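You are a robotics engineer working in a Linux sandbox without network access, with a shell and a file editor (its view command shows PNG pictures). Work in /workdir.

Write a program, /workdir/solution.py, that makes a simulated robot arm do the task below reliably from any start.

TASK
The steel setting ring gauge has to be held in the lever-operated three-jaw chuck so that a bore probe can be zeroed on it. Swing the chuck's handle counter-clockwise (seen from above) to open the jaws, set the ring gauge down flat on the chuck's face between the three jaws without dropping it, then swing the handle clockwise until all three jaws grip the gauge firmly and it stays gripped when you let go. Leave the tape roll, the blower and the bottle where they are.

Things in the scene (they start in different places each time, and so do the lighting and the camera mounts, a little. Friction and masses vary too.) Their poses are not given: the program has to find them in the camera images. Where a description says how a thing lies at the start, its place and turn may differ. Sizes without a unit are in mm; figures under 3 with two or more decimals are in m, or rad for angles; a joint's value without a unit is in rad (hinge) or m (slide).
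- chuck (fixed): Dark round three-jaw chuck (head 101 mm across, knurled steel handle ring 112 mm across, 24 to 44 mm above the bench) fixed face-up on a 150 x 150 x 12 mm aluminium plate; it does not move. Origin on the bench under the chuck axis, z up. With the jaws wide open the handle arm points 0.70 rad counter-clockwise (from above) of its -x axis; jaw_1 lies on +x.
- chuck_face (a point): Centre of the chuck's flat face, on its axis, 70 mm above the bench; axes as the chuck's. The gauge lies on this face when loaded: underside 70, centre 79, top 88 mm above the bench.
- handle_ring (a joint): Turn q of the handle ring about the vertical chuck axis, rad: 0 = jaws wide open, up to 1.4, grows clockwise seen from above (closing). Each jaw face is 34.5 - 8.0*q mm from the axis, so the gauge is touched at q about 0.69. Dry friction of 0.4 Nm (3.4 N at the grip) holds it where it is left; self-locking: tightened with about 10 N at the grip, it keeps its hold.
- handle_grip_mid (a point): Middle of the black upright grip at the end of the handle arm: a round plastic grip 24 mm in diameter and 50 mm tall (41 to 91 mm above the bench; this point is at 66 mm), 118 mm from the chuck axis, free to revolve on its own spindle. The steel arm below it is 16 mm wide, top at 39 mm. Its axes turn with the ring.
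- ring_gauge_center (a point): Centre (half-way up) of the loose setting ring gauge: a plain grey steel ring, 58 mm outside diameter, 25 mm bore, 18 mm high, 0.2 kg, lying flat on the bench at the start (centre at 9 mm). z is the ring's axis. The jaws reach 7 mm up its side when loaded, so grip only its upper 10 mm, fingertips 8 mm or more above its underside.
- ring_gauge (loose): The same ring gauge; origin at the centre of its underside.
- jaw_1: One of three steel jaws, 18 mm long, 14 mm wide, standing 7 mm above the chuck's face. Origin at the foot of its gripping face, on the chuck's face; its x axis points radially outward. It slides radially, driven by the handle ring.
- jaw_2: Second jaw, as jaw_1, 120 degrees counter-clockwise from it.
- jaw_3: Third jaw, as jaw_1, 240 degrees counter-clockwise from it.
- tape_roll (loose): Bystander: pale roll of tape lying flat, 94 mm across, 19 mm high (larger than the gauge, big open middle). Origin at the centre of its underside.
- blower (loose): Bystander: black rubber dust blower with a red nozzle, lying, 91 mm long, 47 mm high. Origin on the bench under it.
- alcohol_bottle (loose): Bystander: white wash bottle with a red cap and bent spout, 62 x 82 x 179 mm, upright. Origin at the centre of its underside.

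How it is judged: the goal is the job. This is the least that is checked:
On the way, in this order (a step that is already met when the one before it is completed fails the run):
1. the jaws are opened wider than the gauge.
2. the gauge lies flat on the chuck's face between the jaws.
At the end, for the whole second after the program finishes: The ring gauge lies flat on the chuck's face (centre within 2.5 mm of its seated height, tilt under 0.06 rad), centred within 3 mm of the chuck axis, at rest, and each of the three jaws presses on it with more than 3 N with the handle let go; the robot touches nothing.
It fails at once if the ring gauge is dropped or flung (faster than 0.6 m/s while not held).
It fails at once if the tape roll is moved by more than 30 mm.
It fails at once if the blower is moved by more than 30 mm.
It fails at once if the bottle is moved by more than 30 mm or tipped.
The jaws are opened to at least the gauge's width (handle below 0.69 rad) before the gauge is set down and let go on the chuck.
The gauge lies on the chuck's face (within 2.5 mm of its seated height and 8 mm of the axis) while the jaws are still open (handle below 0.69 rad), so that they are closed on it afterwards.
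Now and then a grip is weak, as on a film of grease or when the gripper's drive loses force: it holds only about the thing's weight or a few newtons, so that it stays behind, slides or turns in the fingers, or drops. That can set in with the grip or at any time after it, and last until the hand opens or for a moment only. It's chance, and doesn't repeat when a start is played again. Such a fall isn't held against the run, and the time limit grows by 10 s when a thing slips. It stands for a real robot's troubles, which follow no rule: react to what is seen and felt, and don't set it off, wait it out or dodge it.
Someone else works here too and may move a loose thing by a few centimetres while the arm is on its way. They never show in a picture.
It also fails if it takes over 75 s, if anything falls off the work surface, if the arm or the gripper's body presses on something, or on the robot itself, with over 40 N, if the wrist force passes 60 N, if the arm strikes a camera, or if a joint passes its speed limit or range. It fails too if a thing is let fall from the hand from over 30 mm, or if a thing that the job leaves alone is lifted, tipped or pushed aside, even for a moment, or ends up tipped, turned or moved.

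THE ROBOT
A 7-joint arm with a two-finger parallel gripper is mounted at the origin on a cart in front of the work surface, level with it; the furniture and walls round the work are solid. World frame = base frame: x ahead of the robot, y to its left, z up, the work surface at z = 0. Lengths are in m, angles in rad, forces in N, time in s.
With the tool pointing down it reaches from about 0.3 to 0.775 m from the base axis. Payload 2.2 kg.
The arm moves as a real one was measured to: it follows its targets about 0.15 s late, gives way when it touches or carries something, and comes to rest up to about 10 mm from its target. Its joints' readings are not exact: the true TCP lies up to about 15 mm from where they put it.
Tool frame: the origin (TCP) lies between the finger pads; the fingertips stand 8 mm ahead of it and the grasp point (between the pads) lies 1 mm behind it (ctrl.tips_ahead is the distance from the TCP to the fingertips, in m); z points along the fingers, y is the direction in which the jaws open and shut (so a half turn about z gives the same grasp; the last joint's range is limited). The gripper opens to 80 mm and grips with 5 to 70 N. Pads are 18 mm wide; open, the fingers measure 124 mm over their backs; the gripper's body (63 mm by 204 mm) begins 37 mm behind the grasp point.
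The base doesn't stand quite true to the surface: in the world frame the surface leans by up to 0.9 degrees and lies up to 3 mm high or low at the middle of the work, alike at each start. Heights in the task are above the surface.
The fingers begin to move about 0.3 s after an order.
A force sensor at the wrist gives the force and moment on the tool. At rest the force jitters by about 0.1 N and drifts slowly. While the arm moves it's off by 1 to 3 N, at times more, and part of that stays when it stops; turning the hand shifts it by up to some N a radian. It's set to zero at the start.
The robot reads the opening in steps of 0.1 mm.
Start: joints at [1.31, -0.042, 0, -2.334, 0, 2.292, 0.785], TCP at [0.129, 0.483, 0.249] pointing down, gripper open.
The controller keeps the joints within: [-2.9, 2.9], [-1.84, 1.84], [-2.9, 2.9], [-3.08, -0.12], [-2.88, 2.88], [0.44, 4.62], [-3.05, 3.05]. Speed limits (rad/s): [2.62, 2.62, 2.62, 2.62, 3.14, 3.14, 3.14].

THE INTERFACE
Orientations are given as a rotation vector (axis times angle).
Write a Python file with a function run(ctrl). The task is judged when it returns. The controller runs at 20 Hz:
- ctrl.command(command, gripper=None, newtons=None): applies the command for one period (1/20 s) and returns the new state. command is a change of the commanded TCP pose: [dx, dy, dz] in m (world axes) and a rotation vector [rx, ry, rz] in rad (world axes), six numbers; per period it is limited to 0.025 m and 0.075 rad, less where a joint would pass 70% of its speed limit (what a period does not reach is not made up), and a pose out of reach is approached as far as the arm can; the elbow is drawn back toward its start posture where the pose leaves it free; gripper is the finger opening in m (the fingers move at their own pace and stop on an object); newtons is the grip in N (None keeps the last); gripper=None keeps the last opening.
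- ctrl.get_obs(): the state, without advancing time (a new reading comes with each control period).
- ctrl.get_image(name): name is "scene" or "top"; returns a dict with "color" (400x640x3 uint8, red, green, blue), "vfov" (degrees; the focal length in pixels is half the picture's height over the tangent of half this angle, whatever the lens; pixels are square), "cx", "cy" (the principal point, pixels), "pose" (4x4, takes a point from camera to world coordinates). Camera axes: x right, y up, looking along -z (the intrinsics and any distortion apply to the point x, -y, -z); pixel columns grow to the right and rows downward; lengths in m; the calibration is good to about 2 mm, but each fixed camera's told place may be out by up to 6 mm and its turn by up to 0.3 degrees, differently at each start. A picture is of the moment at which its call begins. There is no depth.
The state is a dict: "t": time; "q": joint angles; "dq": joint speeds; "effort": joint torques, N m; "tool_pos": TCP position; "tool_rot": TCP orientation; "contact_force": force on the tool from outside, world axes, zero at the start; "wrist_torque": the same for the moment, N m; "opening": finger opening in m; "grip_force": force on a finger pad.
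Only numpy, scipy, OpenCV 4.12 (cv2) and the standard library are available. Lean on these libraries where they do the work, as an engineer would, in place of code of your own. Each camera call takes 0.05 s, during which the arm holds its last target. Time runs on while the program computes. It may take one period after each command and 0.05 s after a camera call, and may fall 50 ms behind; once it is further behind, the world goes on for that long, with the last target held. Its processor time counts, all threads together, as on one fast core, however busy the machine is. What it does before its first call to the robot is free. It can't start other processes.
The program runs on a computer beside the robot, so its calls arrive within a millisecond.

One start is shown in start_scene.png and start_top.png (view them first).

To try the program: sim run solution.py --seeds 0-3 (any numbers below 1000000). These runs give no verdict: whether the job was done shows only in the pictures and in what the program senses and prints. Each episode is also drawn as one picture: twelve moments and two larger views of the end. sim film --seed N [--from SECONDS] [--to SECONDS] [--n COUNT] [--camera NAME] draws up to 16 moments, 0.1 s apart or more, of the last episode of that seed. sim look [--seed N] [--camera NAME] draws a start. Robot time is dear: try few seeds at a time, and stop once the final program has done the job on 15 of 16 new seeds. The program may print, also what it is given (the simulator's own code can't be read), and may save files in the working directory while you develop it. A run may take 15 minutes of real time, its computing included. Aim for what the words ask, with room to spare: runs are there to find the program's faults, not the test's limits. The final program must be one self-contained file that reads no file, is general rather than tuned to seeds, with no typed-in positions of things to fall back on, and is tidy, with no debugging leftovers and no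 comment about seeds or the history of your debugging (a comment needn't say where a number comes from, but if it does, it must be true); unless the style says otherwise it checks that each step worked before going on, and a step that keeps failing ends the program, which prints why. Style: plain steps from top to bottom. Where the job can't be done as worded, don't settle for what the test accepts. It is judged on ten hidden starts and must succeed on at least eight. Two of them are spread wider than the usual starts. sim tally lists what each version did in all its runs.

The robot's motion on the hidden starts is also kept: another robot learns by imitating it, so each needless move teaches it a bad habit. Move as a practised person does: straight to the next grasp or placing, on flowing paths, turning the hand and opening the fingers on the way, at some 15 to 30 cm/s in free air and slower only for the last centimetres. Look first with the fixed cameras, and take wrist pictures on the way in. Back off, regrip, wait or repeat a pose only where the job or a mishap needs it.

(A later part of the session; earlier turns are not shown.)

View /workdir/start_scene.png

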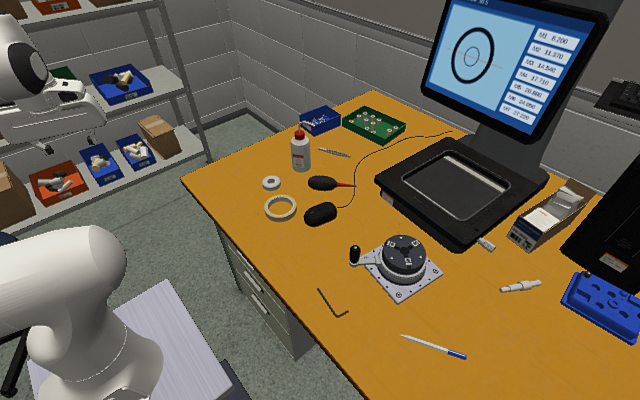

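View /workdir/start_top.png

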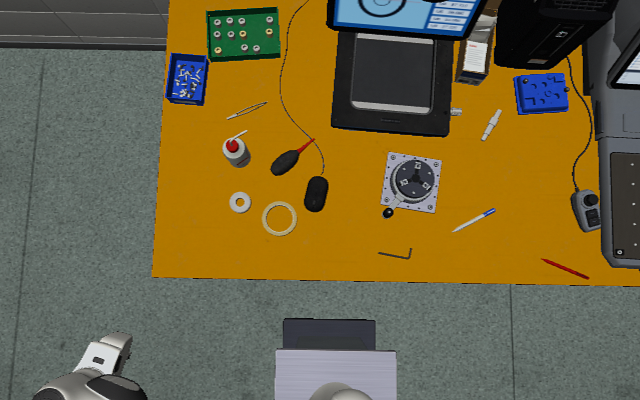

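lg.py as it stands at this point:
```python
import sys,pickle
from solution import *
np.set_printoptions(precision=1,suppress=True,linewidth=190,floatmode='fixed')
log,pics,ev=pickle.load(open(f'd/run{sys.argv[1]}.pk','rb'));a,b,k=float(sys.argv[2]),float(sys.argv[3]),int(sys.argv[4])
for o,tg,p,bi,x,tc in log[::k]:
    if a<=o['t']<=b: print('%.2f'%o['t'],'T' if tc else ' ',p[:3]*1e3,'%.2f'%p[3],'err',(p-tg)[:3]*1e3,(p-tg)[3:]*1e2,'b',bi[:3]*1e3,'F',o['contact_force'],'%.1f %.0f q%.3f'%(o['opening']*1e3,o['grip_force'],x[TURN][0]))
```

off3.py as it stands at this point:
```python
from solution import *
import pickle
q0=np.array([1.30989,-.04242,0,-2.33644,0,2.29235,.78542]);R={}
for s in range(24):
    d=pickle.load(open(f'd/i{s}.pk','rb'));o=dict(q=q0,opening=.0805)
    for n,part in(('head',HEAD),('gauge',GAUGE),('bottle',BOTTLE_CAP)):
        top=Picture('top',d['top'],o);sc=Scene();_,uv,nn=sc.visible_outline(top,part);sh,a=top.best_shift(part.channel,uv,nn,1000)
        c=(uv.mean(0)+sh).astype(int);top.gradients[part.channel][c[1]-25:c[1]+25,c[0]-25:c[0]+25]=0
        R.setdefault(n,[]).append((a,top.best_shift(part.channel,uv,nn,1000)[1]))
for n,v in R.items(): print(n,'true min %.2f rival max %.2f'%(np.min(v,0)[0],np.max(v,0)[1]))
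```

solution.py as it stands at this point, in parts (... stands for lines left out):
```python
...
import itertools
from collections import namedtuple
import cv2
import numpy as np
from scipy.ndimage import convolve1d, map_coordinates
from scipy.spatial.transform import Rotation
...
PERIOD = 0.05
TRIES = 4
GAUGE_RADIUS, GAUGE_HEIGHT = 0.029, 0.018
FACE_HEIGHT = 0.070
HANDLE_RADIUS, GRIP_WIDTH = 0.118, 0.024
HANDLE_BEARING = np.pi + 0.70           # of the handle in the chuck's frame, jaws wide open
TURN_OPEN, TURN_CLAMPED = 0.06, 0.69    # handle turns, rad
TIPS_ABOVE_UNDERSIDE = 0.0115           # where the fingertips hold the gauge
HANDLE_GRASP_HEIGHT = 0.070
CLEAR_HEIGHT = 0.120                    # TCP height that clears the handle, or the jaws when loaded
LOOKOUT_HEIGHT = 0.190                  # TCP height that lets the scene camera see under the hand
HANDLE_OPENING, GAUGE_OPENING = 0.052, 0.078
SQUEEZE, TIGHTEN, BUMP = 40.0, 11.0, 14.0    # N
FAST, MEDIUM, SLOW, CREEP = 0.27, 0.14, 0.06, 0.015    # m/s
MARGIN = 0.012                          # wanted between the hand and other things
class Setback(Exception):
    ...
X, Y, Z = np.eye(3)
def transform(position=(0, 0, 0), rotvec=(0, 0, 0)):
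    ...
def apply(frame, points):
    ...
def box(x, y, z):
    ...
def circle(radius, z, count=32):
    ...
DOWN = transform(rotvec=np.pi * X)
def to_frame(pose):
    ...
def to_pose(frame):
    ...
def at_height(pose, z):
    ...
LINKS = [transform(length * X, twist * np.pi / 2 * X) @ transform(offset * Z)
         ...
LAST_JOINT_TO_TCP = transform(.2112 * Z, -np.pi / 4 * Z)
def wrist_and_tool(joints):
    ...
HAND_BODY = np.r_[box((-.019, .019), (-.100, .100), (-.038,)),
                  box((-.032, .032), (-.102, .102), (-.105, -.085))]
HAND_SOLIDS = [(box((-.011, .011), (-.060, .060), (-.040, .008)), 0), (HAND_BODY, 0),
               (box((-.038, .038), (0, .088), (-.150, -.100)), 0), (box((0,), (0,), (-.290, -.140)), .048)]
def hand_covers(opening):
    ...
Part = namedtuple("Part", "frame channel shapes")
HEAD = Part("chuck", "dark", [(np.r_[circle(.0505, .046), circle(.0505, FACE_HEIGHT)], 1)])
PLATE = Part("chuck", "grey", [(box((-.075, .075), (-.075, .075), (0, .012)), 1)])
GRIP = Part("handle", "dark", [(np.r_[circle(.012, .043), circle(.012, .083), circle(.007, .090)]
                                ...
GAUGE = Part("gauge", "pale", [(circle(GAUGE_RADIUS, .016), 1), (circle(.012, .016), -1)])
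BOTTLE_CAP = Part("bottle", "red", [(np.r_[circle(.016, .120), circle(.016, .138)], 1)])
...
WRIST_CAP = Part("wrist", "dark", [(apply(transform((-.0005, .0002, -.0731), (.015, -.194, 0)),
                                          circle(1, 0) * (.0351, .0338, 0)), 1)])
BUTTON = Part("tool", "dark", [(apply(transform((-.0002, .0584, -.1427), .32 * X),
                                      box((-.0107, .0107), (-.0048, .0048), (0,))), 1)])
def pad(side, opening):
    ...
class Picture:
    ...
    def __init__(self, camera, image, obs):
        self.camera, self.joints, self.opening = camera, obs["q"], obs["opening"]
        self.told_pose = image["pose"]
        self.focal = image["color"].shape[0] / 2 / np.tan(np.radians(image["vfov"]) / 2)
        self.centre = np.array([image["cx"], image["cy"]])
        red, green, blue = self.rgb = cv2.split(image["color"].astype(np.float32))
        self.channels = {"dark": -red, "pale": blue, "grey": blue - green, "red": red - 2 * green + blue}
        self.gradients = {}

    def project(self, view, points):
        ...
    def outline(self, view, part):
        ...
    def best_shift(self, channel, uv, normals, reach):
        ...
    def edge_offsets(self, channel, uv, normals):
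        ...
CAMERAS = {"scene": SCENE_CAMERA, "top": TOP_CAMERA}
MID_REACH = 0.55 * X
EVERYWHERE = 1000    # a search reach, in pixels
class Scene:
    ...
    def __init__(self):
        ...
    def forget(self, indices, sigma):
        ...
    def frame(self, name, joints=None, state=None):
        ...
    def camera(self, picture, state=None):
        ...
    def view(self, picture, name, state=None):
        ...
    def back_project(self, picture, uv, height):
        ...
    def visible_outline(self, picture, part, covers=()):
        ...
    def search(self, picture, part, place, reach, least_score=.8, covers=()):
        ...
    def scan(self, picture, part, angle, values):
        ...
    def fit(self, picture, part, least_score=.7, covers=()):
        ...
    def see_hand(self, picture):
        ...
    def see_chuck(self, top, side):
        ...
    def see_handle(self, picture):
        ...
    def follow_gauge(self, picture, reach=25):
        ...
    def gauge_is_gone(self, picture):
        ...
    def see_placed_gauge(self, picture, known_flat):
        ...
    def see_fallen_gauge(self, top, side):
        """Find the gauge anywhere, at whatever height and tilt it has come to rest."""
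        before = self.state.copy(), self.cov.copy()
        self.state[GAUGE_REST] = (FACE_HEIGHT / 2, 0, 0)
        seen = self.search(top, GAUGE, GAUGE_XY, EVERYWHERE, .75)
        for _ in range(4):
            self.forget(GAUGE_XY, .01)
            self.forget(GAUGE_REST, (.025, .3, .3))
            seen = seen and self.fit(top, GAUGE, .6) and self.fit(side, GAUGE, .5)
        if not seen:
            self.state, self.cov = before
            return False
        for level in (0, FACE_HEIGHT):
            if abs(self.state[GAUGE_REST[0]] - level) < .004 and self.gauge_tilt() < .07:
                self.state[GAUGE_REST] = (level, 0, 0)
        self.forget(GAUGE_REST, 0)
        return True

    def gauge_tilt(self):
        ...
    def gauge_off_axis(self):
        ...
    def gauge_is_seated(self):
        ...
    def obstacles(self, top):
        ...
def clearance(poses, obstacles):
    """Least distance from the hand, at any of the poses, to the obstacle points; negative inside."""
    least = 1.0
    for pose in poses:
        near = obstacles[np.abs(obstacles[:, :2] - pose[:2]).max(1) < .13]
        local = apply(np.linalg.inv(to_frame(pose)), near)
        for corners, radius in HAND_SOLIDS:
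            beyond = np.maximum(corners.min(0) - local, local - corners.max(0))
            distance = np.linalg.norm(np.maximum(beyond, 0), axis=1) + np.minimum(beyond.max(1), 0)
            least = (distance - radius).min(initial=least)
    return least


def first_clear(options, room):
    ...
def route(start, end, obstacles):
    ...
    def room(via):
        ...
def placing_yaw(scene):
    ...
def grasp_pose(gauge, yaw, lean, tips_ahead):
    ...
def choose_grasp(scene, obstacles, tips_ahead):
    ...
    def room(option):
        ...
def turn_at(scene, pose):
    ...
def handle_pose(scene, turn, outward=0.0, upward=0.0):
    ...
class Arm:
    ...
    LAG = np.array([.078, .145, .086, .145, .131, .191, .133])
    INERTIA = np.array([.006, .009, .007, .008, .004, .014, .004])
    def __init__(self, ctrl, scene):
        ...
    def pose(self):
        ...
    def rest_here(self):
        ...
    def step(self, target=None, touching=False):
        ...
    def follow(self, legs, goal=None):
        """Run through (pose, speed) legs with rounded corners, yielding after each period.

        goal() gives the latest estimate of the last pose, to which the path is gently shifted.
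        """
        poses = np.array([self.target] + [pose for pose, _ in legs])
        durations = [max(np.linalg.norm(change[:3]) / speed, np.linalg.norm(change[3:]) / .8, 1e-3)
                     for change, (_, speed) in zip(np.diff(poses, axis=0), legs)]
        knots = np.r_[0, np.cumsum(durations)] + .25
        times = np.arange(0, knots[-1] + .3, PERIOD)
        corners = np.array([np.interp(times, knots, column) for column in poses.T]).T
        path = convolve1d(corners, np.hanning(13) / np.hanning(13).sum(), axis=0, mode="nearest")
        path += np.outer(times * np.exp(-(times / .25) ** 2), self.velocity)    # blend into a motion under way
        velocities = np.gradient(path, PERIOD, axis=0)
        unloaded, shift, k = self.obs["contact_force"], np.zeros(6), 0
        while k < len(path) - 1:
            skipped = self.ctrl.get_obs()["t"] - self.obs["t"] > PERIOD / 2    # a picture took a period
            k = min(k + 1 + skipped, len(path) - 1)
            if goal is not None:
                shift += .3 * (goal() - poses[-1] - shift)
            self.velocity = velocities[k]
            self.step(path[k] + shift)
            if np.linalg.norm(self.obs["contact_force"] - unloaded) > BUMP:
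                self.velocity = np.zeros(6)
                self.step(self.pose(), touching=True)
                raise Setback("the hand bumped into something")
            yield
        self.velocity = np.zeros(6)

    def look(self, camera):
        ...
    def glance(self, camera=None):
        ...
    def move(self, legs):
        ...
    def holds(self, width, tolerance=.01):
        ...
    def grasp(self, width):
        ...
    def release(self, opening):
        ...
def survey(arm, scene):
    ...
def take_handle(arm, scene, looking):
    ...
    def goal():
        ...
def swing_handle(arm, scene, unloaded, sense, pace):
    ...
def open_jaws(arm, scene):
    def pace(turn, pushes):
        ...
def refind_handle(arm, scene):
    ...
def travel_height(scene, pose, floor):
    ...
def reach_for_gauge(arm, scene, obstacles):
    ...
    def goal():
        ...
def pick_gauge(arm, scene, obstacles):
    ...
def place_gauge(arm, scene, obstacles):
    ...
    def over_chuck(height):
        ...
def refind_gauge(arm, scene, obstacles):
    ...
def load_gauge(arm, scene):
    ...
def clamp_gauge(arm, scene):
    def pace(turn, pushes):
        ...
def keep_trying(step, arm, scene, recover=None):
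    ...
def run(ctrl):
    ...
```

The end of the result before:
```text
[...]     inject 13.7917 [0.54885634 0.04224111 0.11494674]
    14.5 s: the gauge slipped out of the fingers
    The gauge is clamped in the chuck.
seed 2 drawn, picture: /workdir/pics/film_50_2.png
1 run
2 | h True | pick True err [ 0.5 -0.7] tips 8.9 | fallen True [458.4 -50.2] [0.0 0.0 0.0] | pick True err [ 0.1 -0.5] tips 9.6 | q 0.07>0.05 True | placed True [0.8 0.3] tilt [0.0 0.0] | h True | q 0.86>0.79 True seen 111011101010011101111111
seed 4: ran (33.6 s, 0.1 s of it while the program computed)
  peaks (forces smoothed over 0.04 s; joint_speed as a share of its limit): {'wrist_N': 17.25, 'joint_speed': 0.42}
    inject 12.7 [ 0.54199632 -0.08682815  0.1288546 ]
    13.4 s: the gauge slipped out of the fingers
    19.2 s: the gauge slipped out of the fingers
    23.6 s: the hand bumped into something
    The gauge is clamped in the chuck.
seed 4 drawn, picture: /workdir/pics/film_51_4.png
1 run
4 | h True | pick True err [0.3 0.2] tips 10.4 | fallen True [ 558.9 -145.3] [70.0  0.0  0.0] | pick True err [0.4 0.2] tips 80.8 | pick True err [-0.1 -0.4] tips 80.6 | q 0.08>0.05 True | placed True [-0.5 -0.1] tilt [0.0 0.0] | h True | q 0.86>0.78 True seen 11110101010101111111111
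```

```bash
cd /workdir; sim film --seed 4 --from 13 --to 27 --n 16 >/dev/null; cp pics/part_*_4.png pics/b.png; python3 - <<'E'
import pickle
from solution import *
out=[]
for s in(1,6,4):
  log,pics,ev=pickle.load(open(f'd/run{s}.pk','rb'))
  for n,k,r,x in ev:
    if n!='see_fallen_gauge': continue
    t=log[k-1][0]['t'];P=[p for p in pics if abs(p[1]-t)<.001];out.append(np.vstack([p[3]['color'][60:340,140:520,::-1] for p in P]))
cv2.imwrite('pics/a.png',cv2.resize(np.hstack(out),None,fx=1.3,fy=1.3,interpolation=cv2.INTER_CUBIC))
E
python3 lg.py 4 18 26 2 | cut -c1-150
```

View /workdir/pics/a.png

View /workdir/pics/b.png

```text
18.05   [ 558.1 -145.0   90.6] 0.79 err [-1.1  0.4  1.1] [-0.1  0.4  0.9] b [ 7.8 -4.7  6.5] F [-0.0  0.1  0.5] 78.0 0 q0.078
18.15   [ 558.7 -145.1   90.8] 0.79 err [-0.6  0.3  1.3] [-0.1  0.2  0.7] b [ 7.5 -4.7  5.8] F [0.1 0.2 0.3] 78.0 0 q0.078
18.25   [ 559.2 -145.2   90.7] 0.79 err [-0.1  0.2  1.2] [-0.1  0.0  0.5] b [ 7.4 -4.7  5.6] F [-0.1 -0.1 -0.1] 78.0 0 q0.078
18.35 T [ 559.3 -145.2   90.2] 0.79 err [0.1 0.1 0.7] [-0.1 -0.1  0.5] b [ 7.4 -4.8  5.7] F [-0.0 -0.3 -0.3] 71.8 0 q0.078
18.45 T [ 559.5 -145.2   89.7] 0.79 err [0.3 0.2 0.2] [-0.1 -0.1  0.4] b [ 7.4 -4.8  5.7] F [-0.4  0.2  0.1] 62.3 0 q0.078
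18.55 T [ 559.6 -145.2   89.6] 0.79 err [0.4 0.2 0.1] [-0.2 -0.2  0.4] b [ 7.4 -4.8  5.7] F [-0.2  0.1  0.3] 56.4 40 q0.078
18.65   [ 559.6 -145.2   89.5] 0.79 err [ 0.0  0.0 -0.0] [-0.0 -0.0  0.0] b [ 7.0 -5.1  5.6] F [-0.7  0.0  1.1] 56.4 40 q0.078
18.75   [ 559.6 -145.2   89.5] 0.79 err [ 0.0 -0.0 -0.6] [-0.0 -0.1  0.0] b [ 7.1 -5.1  5.8] F [-1.0  0.2  1.0] 57.1 11 q0.078
18.85   [ 559.6 -145.2   89.5] 0.79 err [ 0.0  0.0 -2.9] [-0.1 -0.1  0.1] b [ 7.0 -5.1  6.1] F [-0.8  0.2  0.9] 57.2 11 q0.078
18.95   [ 559.6 -145.2   89.5] 0.79 err [ 0.1 -0.1 -8.1] [-0.1 -0.1  0.1] b [ 7.0 -5.1  7.8] F [-1.3  0.3  0.6] 57.2 11 q0.078
19.05   [ 560.2 -145.1   90.0] 0.79 err [  0.9  -1.1 -16.4] [-0.1 -0.2  0.0] b [ 5.9 -5.2 11.1] F [-2.2  1.0 -1.2] 57.1 10 q0.078
19.15   [ 562.3 -144.2   93.9] 0.79 err [  3.9  -3.1 -21.8] [ 0.1 -0.7 -0.5] b [ 2.6 -5.4 12.1] F [-3.3  2.8 -1.5] 56.5 10 q0.078
19.25   [ 566.1 -142.5  105.2] 0.80 err [  8.7  -5.0 -15.8] [ 0.4 -1.6 -1.5] b [-1.1 -4.4  8.2] F [-0.2  0.4 -0.5] 40.1 0 q0.078
19.35   [ 566.0 -141.7  117.5] 0.80 err [ 9.5 -7.0 -5.9] [ 0.4 -1.8 -1.4] b [-0.1 -3.8  7.2] F [0.5 0.4 2.4] 20.1 0 q0.078
19.45   [ 562.0 -138.8  122.0] 0.80 err [ 5.7 -4.7 -4.5] [ 0.7 -1.7 -0.8] b [-0.8 -3.7  9.7] F [-1.1  0.5  0.4] 3.5 0 q0.078
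19.55   [ 559.2 -135.3  121.8] 0.80 err [ 2.5 -0.2 -9.2] [ 0.9 -1.5 -0.4] b [-1.6 -3.5 12.4] F [-0.5  0.8 -0.7] 0.5 0 q0.078
19.65   [ 558.8 -134.7  124.1] 0.80 err [  1.8   1.7 -11.8] [ 0.9 -1.2 -0.4] b [-1.9 -3.3 12.6] F [ 0.1  0.2 -0.7] 6.7 0 q0.078
19.75   [ 558.8 -134.8  130.5] 0.80 err [ 1.5  2.4 -8.6] [ 0.7 -1.1 -0.5] b [-1.7 -4.4 10.7] F [-0.8 -0.3 -0.9] 16.2 0 q0.078
19.85   [ 558.5 -134.9  137.5] 0.80 err [ 1.2  2.5 -2.5] [ 0.6 -1.0 -0.5] b [-1.7 -5.3  9.5] F [-0.5 -0.7  0.3] 26.2 0 q0.078
20.00   [ 557.6 -135.8  140.3] 0.79 err [0.2 2.0 0.1] [ 0.3 -0.6 -0.4] b [-1.0 -5.9 10.1] F [ 0.2  0.1 -0.1] 41.1 0 q0.078
20.15   [ 556.8 -136.6  140.1] 0.79 err [-1.3  3.7  0.9] [ 0.2 -0.3 -0.1] b [-1.1 -6.5  9.9] F [-0.1  0.5  0.1] 56.1 0 q0.078
20.25   [ 556.5 -137.8  140.1] 0.79 err [-2.2  5.1  5.9] [ 0.0 -0.3 -0.0] b [-0.2 -7.0  9.0] F [0.1 0.6 0.4] 66.1 0 q0.078
20.40   [ 554.8 -141.6  137.9] 0.79 err [-4.4  3.7 18.0] [-0.4  0.1  0.3] b [ 2.5 -7.4  8.9] F [0.6 0.0 0.5] 77.1 0 q0.078
20.50   [ 552.3 -143.1  131.5] 0.79 err [-7.1  2.4 21.3] [-0.7  0.7  1.2] b [ 7.1 -8.8  8.9] F [-1.1 -0.6  1.5] 77.9 0 q0.078
20.60   [ 551.8 -143.9  120.5] 0.78 err [-7.6  1.6 17.8] [-0.7  1.2  1.7] b [ 5.6 -8.4  9.5] F [-0.2 -0.5  0.2] 78.0 0 q0.078
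20.75   [ 555.7 -145.2  105.1] 0.78 err [-3.6  0.3 10.6] [-0.7  1.1  1.2] b [ 7.0 -8.5  9.9] F [ 0.1 -0.1 -0.5] 78.0 0 q0.078
20.85   [ 556.9 -145.6   99.2] 0.79 err [-2.4 -0.1  7.9] [-0.7  1.2  1.2] b [ 6.5 -8.0  8.6] F [-0.4 -0.4 -0.2] 78.0 0 q0.078
20.95   [ 558.1 -145.9   95.6] 0.79 err [-1.3 -0.4  5.8] [-0.7  0.9  0.7] b [ 6.8 -7.8  7.7] F [-0.4  0.3 -0.3] 78.0 0 q0.078
21.05   [ 558.0 -145.9   92.9] 0.79 err [-1.4 -0.5  3.4] [-0.7  0.9  0.7] b [ 7.6 -7.7  7.4] F [-0.4  0.1 -0.6] 78.0 0 q0.078
21.15   [ 558.5 -146.1   91.5] 0.79 err [-0.9 -0.6  2.0] [-0.7  0.8  0.4] b [ 6.8 -7.0  6.4] F [-0.5  0.2  0.5] 78.0 0 q0.078
21.25   [ 559.0 -146.2   90.9] 0.79 err [-0.4 -0.7  1.4] [-0.7  0.7  0.2] b [ 7.6 -7.0  6.1] F [-0.3  0.2  0.4] 78.0 0 q0.078
21.35   [ 559.1 -146.0   90.6] 0.79 err [-0.3 -0.5  1.1] [-0.6  0.6  0.2] b [ 7.1 -6.8  5.6] F [-0.1  0.3  0.1] 78.0 0 q0.078
21.45   [ 559.6 -145.9   90.4] 0.79 err [ 0.2 -0.4  0.9] [-0.4  0.4 -0.0] b [ 6.9 -6.6  5.5] F [0.1 0.2 0.2] 75.8 0 q0.078
21.55 T [ 559.5 -145.9   89.9] 0.79 err [ 0.1 -0.4  0.4] [-0.3  0.4  0.1] b [ 6.9 -6.6  5.5] F [-0.4  0.4  0.1] 67.2 0 q0.078
21.65 T [ 559.4 -146.0   89.6] 0.79 err [ 0.1 -0.5  0.1] [-0.1  0.3  0.1] b [ 6.9 -6.6  5.5] F [-3.8  2.7  1.9] 57.4 4 q0.078
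21.75 T [ 559.3 -145.9   89.5] 0.79 err [-0.1 -0.4 -0.0] [-0.1  0.3  0.1] b [ 6.9 -6.6  5.5] F [-1.9  1.0  3.2] 56.3 40 q0.078
21.85   [ 559.3 -145.9   89.5] 0.79 err [ 0.0 -0.0 -0.2] [-0.0 -0.0  0.0] b [ 7.0 -6.2  5.6] F [-2.0  0.8  3.3] 56.3 40 q0.078
21.95   [ 559.3 -145.9   89.5] 0.79 err [ 0.0 -0.0 -1.4] [-0.0 -0.0  0.0] b [ 7.0 -6.2  5.7] F [-2.0  0.8  3.4] 56.3 40 q0.078
22.05   [ 559.3 -145.9   89.5] 0.79 err [ 0.0 -0.0 -5.0] [-0.0 -0.0  0.0] b [ 7.0 -6.1  6.7] F [-2.2  0.8  3.4] 56.3 40 q0.078
22.15   [ 559.5 -145.9   89.6] 0.79 err [  0.3  -0.5 -12.0] [-0.0 -0.0 -0.0] b [ 6.9 -6.1  9.4] F [-2.9  1.0  0.6] 56.3 40 q0.078
22.25   [ 559.8 -145.9   90.2] 0.79 err [  1.2  -2.5 -20.9] [-0.0 -0.1 -0.1] b [ 6.3 -5.8 14.1] F [-4.1  1.5 -4.3] 56.3 40 q0.078
22.35   [ 560.8 -145.8   94.7] 0.79 err [  3.3  -5.9 -24.3] [-0.0 -0.3 -0.4] b [ 4.0 -4.3 15.7] F [-3.4 -0.4 -5.3] 56.3 40 q0.078
22.45   [ 566.1 -144.5  108.3] 0.79 err [  9.6  -8.0 -13.1] [ 0.3 -1.5 -1.9] b [-1.1 -3.8 10.1] F [ 0.9  1.2 -3.5] 56.3 40 q0.078
22.55   [ 565.7 -139.6  120.9] 0.80 err [ 9.8 -4.9  2.6] [ 0.9 -1.6 -1.4] b [ 1.4 -4.9  9.2] F [ 1.3  0.6 -0.3] 56.3 40 q0.078
22.65   [ 559.8 -135.6  121.7] 0.80 err [ 4.0 -1.2  9.0] [ 1.3 -1.3 -0.3] b [ 2.9 -4.6 12.7] F [-0.1  1.1 -0.6] 56.3 40 q0.078
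22.75   [ 553.4 -134.1  115.8] 0.80 err [-2.4  0.4  8.7] [ 1.3 -0.4  0.9] b [ 5.6 -5.1 13.2] F [-1.9  1.0 -2.0] 56.3 40 q0.078
22.85   [ 551.7 -133.8  112.6] 0.80 err [-4.1  0.7 10.3] [1.0 0.0 1.2] b [ 5.2 -4.7 10.3] F [-0.7  0.0 -2.3] 56.3 40 q0.078
22.95   [ 552.2 -133.9  109.8] 0.80 err [-3.6  0.6 11.5] [0.6 0.0 0.9] b [ 6.3 -4.9  9.2] F [ 0.6  0.0 -2.1] 56.3 40 q0.078
23.05   [ 551.8 -133.4  104.2] 0.80 err [-4.0  1.0  9.0] [0.4 0.3 1.0] b [ 7.9 -5.4 10.3] F [-0.3  0.4 -1.8] 56.3 40 q0.078
23.15   [ 551.9 -133.2   98.1] 0.79 err [-3.9  1.2  5.5] [0.2 0.3 0.8] b [ 8.1 -5.5 10.7] F [-0.2  0.3 -2.9] 56.3 40 q0.078
23.25   [ 553.1 -133.5   94.7] 0.79 err [-2.7  0.9  4.2] [0.1 0.3 0.6] b [ 8.7 -5.8  9.9] F [-0.2  0.3 -2.4] 56.3 40 q0.078
23.35   [ 554.3 -133.8   93.3] 0.79 err [-1.5  0.6  4.5] [0.1 0.2 0.5] b [ 8.4 -5.9  8.5] F [ 0.2  0.5 -2.1] 56.3 40 q0.078
23.45   [ 554.9 -134.0   91.9] 0.79 err [-0.9  0.5  4.7] [0.0 0.1 0.3] b [ 9.0 -6.1  8.4] F [ 0.0  0.1 -1.9] 56.3 40 q0.078
23.55   [ 554.6 -133.9   89.5] 0.79 err [-1.2  0.5  3.7] [0.0 0.2 0.3] b [ 8.6 -6.1  6.8] F [-8.4  3.5 19.6] 56.3 40 q0.078
23.65   [ 555.4 -134.1   89.5] 0.79 err [ 0.8 -0.2  0.0] [-0.0 -0.1 -0.2] b [ 8.8 -6.2  6.9] F [-0.6  0.2 -0.2] 56.3 40 q0.078
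23.75   [ 555.4 -134.1   89.5] 0.79 err [ 0.8 -0.2 -0.5] [-0.0 -0.1 -0.2] b [ 8.5 -6.0  6.9] F [-0.4  0.3 -0.9] 56.3 40 q0.078
23.85   [ 555.4 -134.1   89.6] 0.79 err [ 0.8 -0.2 -2.7] [-0.0 -0.1 -0.2] b [ 8.1 -5.9  7.2] F [-0.5  0.2 -0.9] 56.3 40 q0.078
23.95   [ 555.6 -134.1   89.7] 0.79 err [ 0.9 -0.2 -7.9] [-0.0 -0.1 -0.3] b [ 7.6 -5.8  8.8] F [-0.3  0.1 -2.6] 56.3 40 q0.078
24.05   [ 556.9 -134.5   90.7] 0.79 err [  2.1  -0.5 -15.8] [-0.0 -0.3 -0.5] b [ 4.7 -5.1 11.2] F [ 0.3  0.9 -2.5] 56.3 40 q0.078
24.15   [ 560.3 -135.3   94.7] 0.79 err [  5.2  -1.1 -21.0] [-0.0 -0.7 -1.1] b [ 0.5 -4.2 12.5] F [ 1.0  0.5 -3.4] 56.3 40 q0.078
24.25   [ 561.9 -135.6  103.6] 0.79 err [  6.4  -1.3 -17.1] [-0.0 -0.9 -1.3] b [ 1.3 -4.4 12.2] F [ 0.7  0.3 -3.7] 56.3 40 q0.078
24.35   [ 561.4 -135.6  114.9] 0.79 err [ 5.7 -1.1 -4.7] [-0.0 -0.7 -1.0] b [-1.1 -3.9  9.4] F [ 0.9 -0.5 -2.6] 56.3 40 q0.078
24.45   [ 560.9 -135.5  121.2] 0.79 err [ 5.1 -1.0  6.8] [-0.1 -0.8 -1.2] b [-1.8 -3.8 10.0] F [ 0.8  0.0 -0.6] 56.3 40 q0.078
24.55   [ 555.9 -134.3  117.5] 0.79 err [0.1 0.2 8.8] [-0.1 -0.3 -0.3] b [ 3.0 -5.1 13.2] F [-0.4  0.8 -2.6] 56.3 40 q0.078
24.65   [ 551.1 -133.2  112.4] 0.79 err [-4.7  1.3  8.8] [0.0 0.4 0.7] b [ 4.3 -5.4 12.0] F [-0.9  1.1 -3.2] 56.3 40 q0.078
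24.75   [ 550.4 -133.0  109.8] 0.79 err [-5.4  1.4 10.5] [0.0 0.6 1.0] b [ 6.4 -5.8 10.0] F [ 0.5  0.3 -2.3] 56.3 40 q0.078
24.85   [ 550.5 -133.0  106.5] 0.79 err [-5.3  1.4 10.4] [0.1 0.7 1.1] b [ 7.1 -6.1  9.1] F [ 0.0 -0.0 -1.1] 56.3 40 q0.078
24.95   [ 551.4 -133.2  101.2] 0.79 err [-4.4  1.2  7.9] [0.0 0.6 0.9] b [ 8.1 -6.4 10.0] F [-0.3 -0.4 -2.4] 56.3 40 q0.078
25.05   [ 552.4 -133.5   95.9] 0.79 err [-3.5  1.0  4.9] [0.0 0.6 0.9] b [ 8.6 -6.6 10.4] F [ 0.0 -0.5 -3.8] 56.3 40 q0.078
25.15   [ 554.0 -133.8   93.0] 0.79 err [-1.8  0.6  3.7] [0.0 0.5 0.7] b [ 8.1 -6.5  9.4] F [ 0.0  0.2 -2.3] 56.3 40 q0.078
25.25   [ 555.0 -134.1   91.6] 0.79 err [-0.8  0.4  3.9] [0.0 0.4 0.5] b [ 8.7 -6.7  8.7] F [-0.1  0.4 -2.5] 56.3 40 q0.078
25.35   [ 555.0 -134.1   90.1] 0.79 err [-0.8  0.4  3.9] [0.0 0.3 0.4] b [ 8.6 -6.9  8.4] F [ 0.1  0.2 -2.5] 56.3 40 q0.078
25.45   [ 555.6 -134.2   89.5] 0.79 err [-0.2  0.3  4.8] [-0.0  0.2  0.2] b [ 8.2 -6.8  6.1] F [-0.9  0.7  0.2] 56.3 40 q0.078
25.55 T [ 555.7 -134.2   89.4] 0.79 err [0.3 0.1 6.2] [-0.0  0.0 -0.0] b [ 8.6 -6.9  8.4] F [-1.7  0.5  4.0] 56.3 40 q0.078
25.65 T [ 555.7 -134.2   89.4] 0.79 err [0.2 0.0 3.1] [-0.0  0.0 -0.0] b [ 8.6 -6.9  8.4] F [-1.6  0.3  3.6] 56.3 40 q0.078
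25.75 T [ 555.9 -134.3   89.5] 0.79 err [ 0.1 -0.0  0.1] [ 0.0 -0.0 -0.0] b [ 8.6 -6.9  8.4] F [-1.0  0.2  0.3] 56.3 40 q0.078
25.85 T [ 556.1 -134.3   89.7] 0.79 err [ 0.4 -0.1  0.2] [-0.0 -0.0 -0.1] b [ 8.6 -6.9  8.4] F [-0.4 -0.1 -0.3] 58.6 0 q0.078
25.95 T [ 557.2 -134.6   90.5] 0.79 err [ 1.5 -0.3  1.1] [-0.0 -0.2 -0.3] b [ 8.6 -6.9  8.4] F [ 0.0 -0.2  0.3] 67.3 0 q0.078
```

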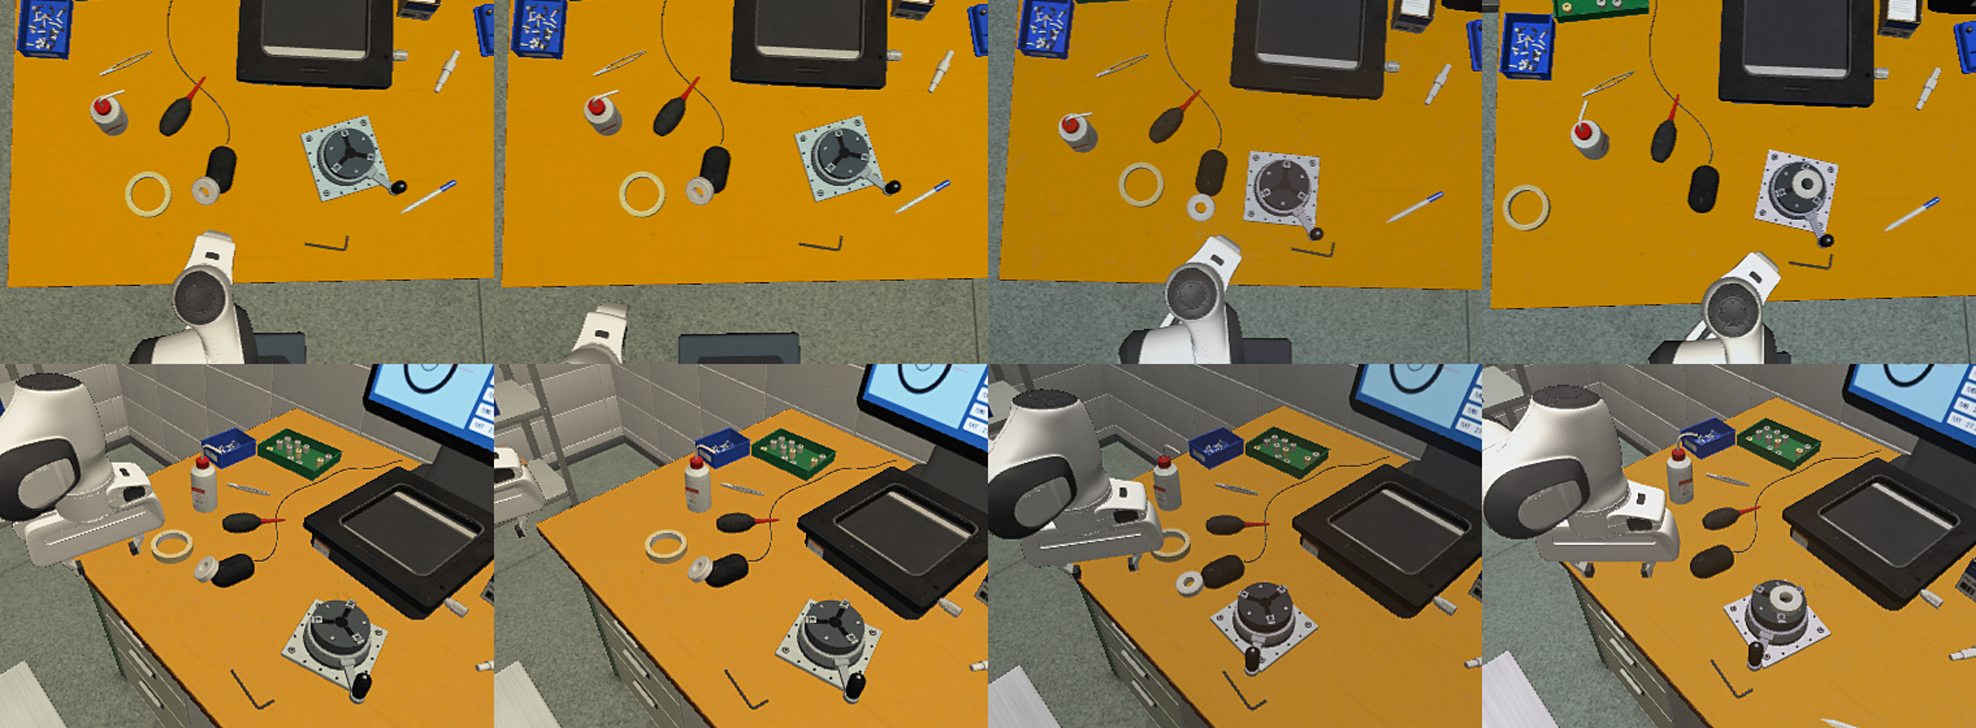

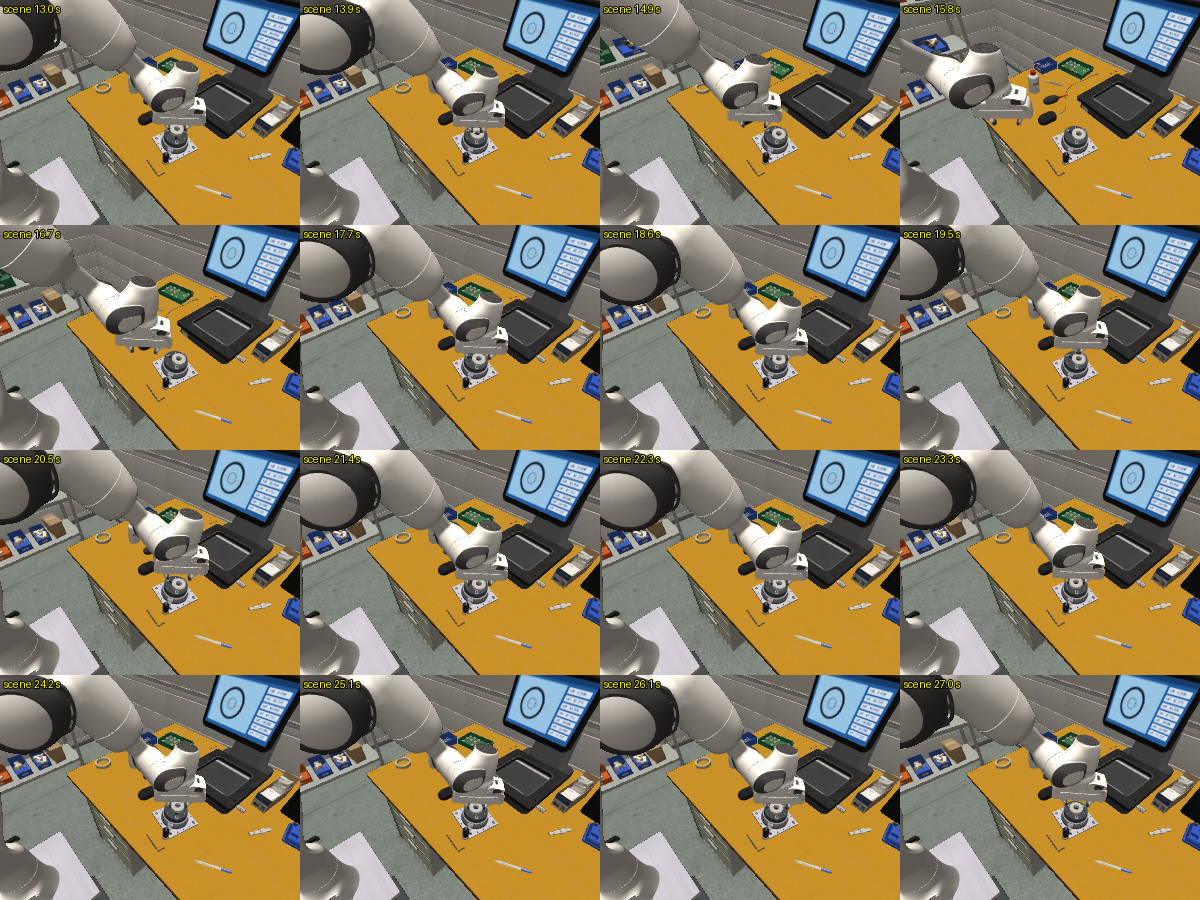

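```bash
cd /workdir; python3 - <<'E'
s=open('solution.py').read()
def rep(a,b):
    global s
    assert a in s,a
    s=s.replace(a,b)
rep("""        self.channels = {"dark": -red, "pale": blue, "grey": blue - green, "red": red - 2 * green + blue}
""","""        redness = np.maximum(red - 2 * green + blue, 0)
        # Red counts as pale, or the bottle's cap would pass for the gauge's bore.
        self.channels = {"dark": -red, "pale": blue + redness, "grey": blue - green, "red": redness}
""")
rep("""            self.step(path[k] + shift)
            if np""","""            self.step(path[k] + shift)
            yield
            if np""")
rep("""bumped into something")
            yield
""","""bumped into something")
""")
a=s.index("        before = self.state.copy(), self.cov.copy()");b=s.index("        for level in (0, FACE_HEIGHT)")
s=s[:a]+'''        before = self.state.copy(), self.cov.copy()
        for tilt in np.r_[circle(0, 0, 1), circle(.5, 0, 8), circle(.85, 0, 10)]:
            self.state[GAUGE_REST] = (FACE_HEIGHT / 2, *tilt[:2])
            seen = self.search(top, GAUGE, GAUGE_XY, EVERYWHERE, .7)
            for least_score in (.5, .6, .7, .8):
                self.forget(GAUGE_XY, .01)
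                self.forget(GAUGE_REST, (.025, .3, .3))
                seen = seen and self.fit(top, GAUGE, least_score) and self.fit(side, GAUGE, least_score - .1)
            if seen and -.004 < self.state[GAUGE_REST[0]] < FACE_HEIGHT + .02:
                break
            self.state, self.cov = before[0].copy(), before[1].copy()
        else:
            return False
'''+s[b:]
rep('''to the obstacle points; negative inside."""''','''to the obstacles or the bench; negative inside."""''')
rep("""        local = apply(np.linalg.inv(to_frame(pose)), near)
        for corners, radius in HAND_SOLIDS:
""","""        frame = to_frame(pose)
        local = apply(np.linalg.inv(frame), near)
        for corners, radius in HAND_SOLIDS:
            # The fingertips have to come nearer to the bench than the margin.
            least = min(least, apply(frame, corners)[:, 2].min() + MARGIN / 2)
""")
open('solution.py','w').write(s)
E
python3 off3.py; python3 - <<'E'
import pickle,time
from solution import *
np.set_printoptions(precision=1,suppress=True)
for s in(1,6,2,4):
  log,pics,ev=pickle.load(open(f'd/run{s}.pk','rb'))
  for n,k,r,x in ev:
    if n!='see_fallen_gauge': continue
    t=log[k-1][0]['t'];P=[p for p in pics if abs(p[1]-t)<.001];sc=Scene();sc.state=P[0][4].copy();sc.cov=P[0][5].copy();t0=time.time()
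    top,side=[Picture(p[0],p[3],p[2]) for p in P];r=sc.see_fallen_gauge(top,side);t1=time.time();ob=sc.obstacles(top);y,l=choose_grasp(sc,ob,.008);g=grasp_pose(sc.frame('gauge'),y,l,.008)
    print(s,r,sc.state[GAUGE_XY]*1e3,sc.state[GAUGE_REST]*1e3,round(t1-t0,2),y,l,g*1e3,clearance([g],ob),time.time()-t1)
E
```

```text
head true min 0.91 rival max 0.46
gauge true min 0.98 rival max 0.75
bottle true min 0.81 rival max 0.64
1 False [462.4 337.1] [0. 0. 0.] 0.4 1.314490414943958 0 [ 462.4  337.1   19.5 1314.5    0.    -0. ] 0.017499999999999974 0.01101231575012207
1 False [462.4 337.1] [0. 0. 0.] 0.38 1.314490414943958 0 [ 462.4  337.1   19.5 1314.5    0.    -0. ] 0.017499999999999974 0.007894515991210938
6 True [493.8  81.4] [   6.3  -87.6 -229.2] 0.04 0.17604291289198948 0 [ 489.4   83.    25.2  189.6 -209.8 -128.3] 0.013657730962039918 0.017304658889770508
2 True [458.4 -50.2] [0. 0. 0.] 0.04 -0.0021501951999223223 0 [458.4 -50.2  19.5  -2.2   0.   -0. ] 0.01749999999999998 0.0186765193939209
4 True [ 558.7 -145.3] [70.  0.  0.] 0.04 0.792111508542722 0 [ 558.7 -145.3   89.5  792.1    0.    -0. ] 0.023499999999999986 0.008352994918823242
```

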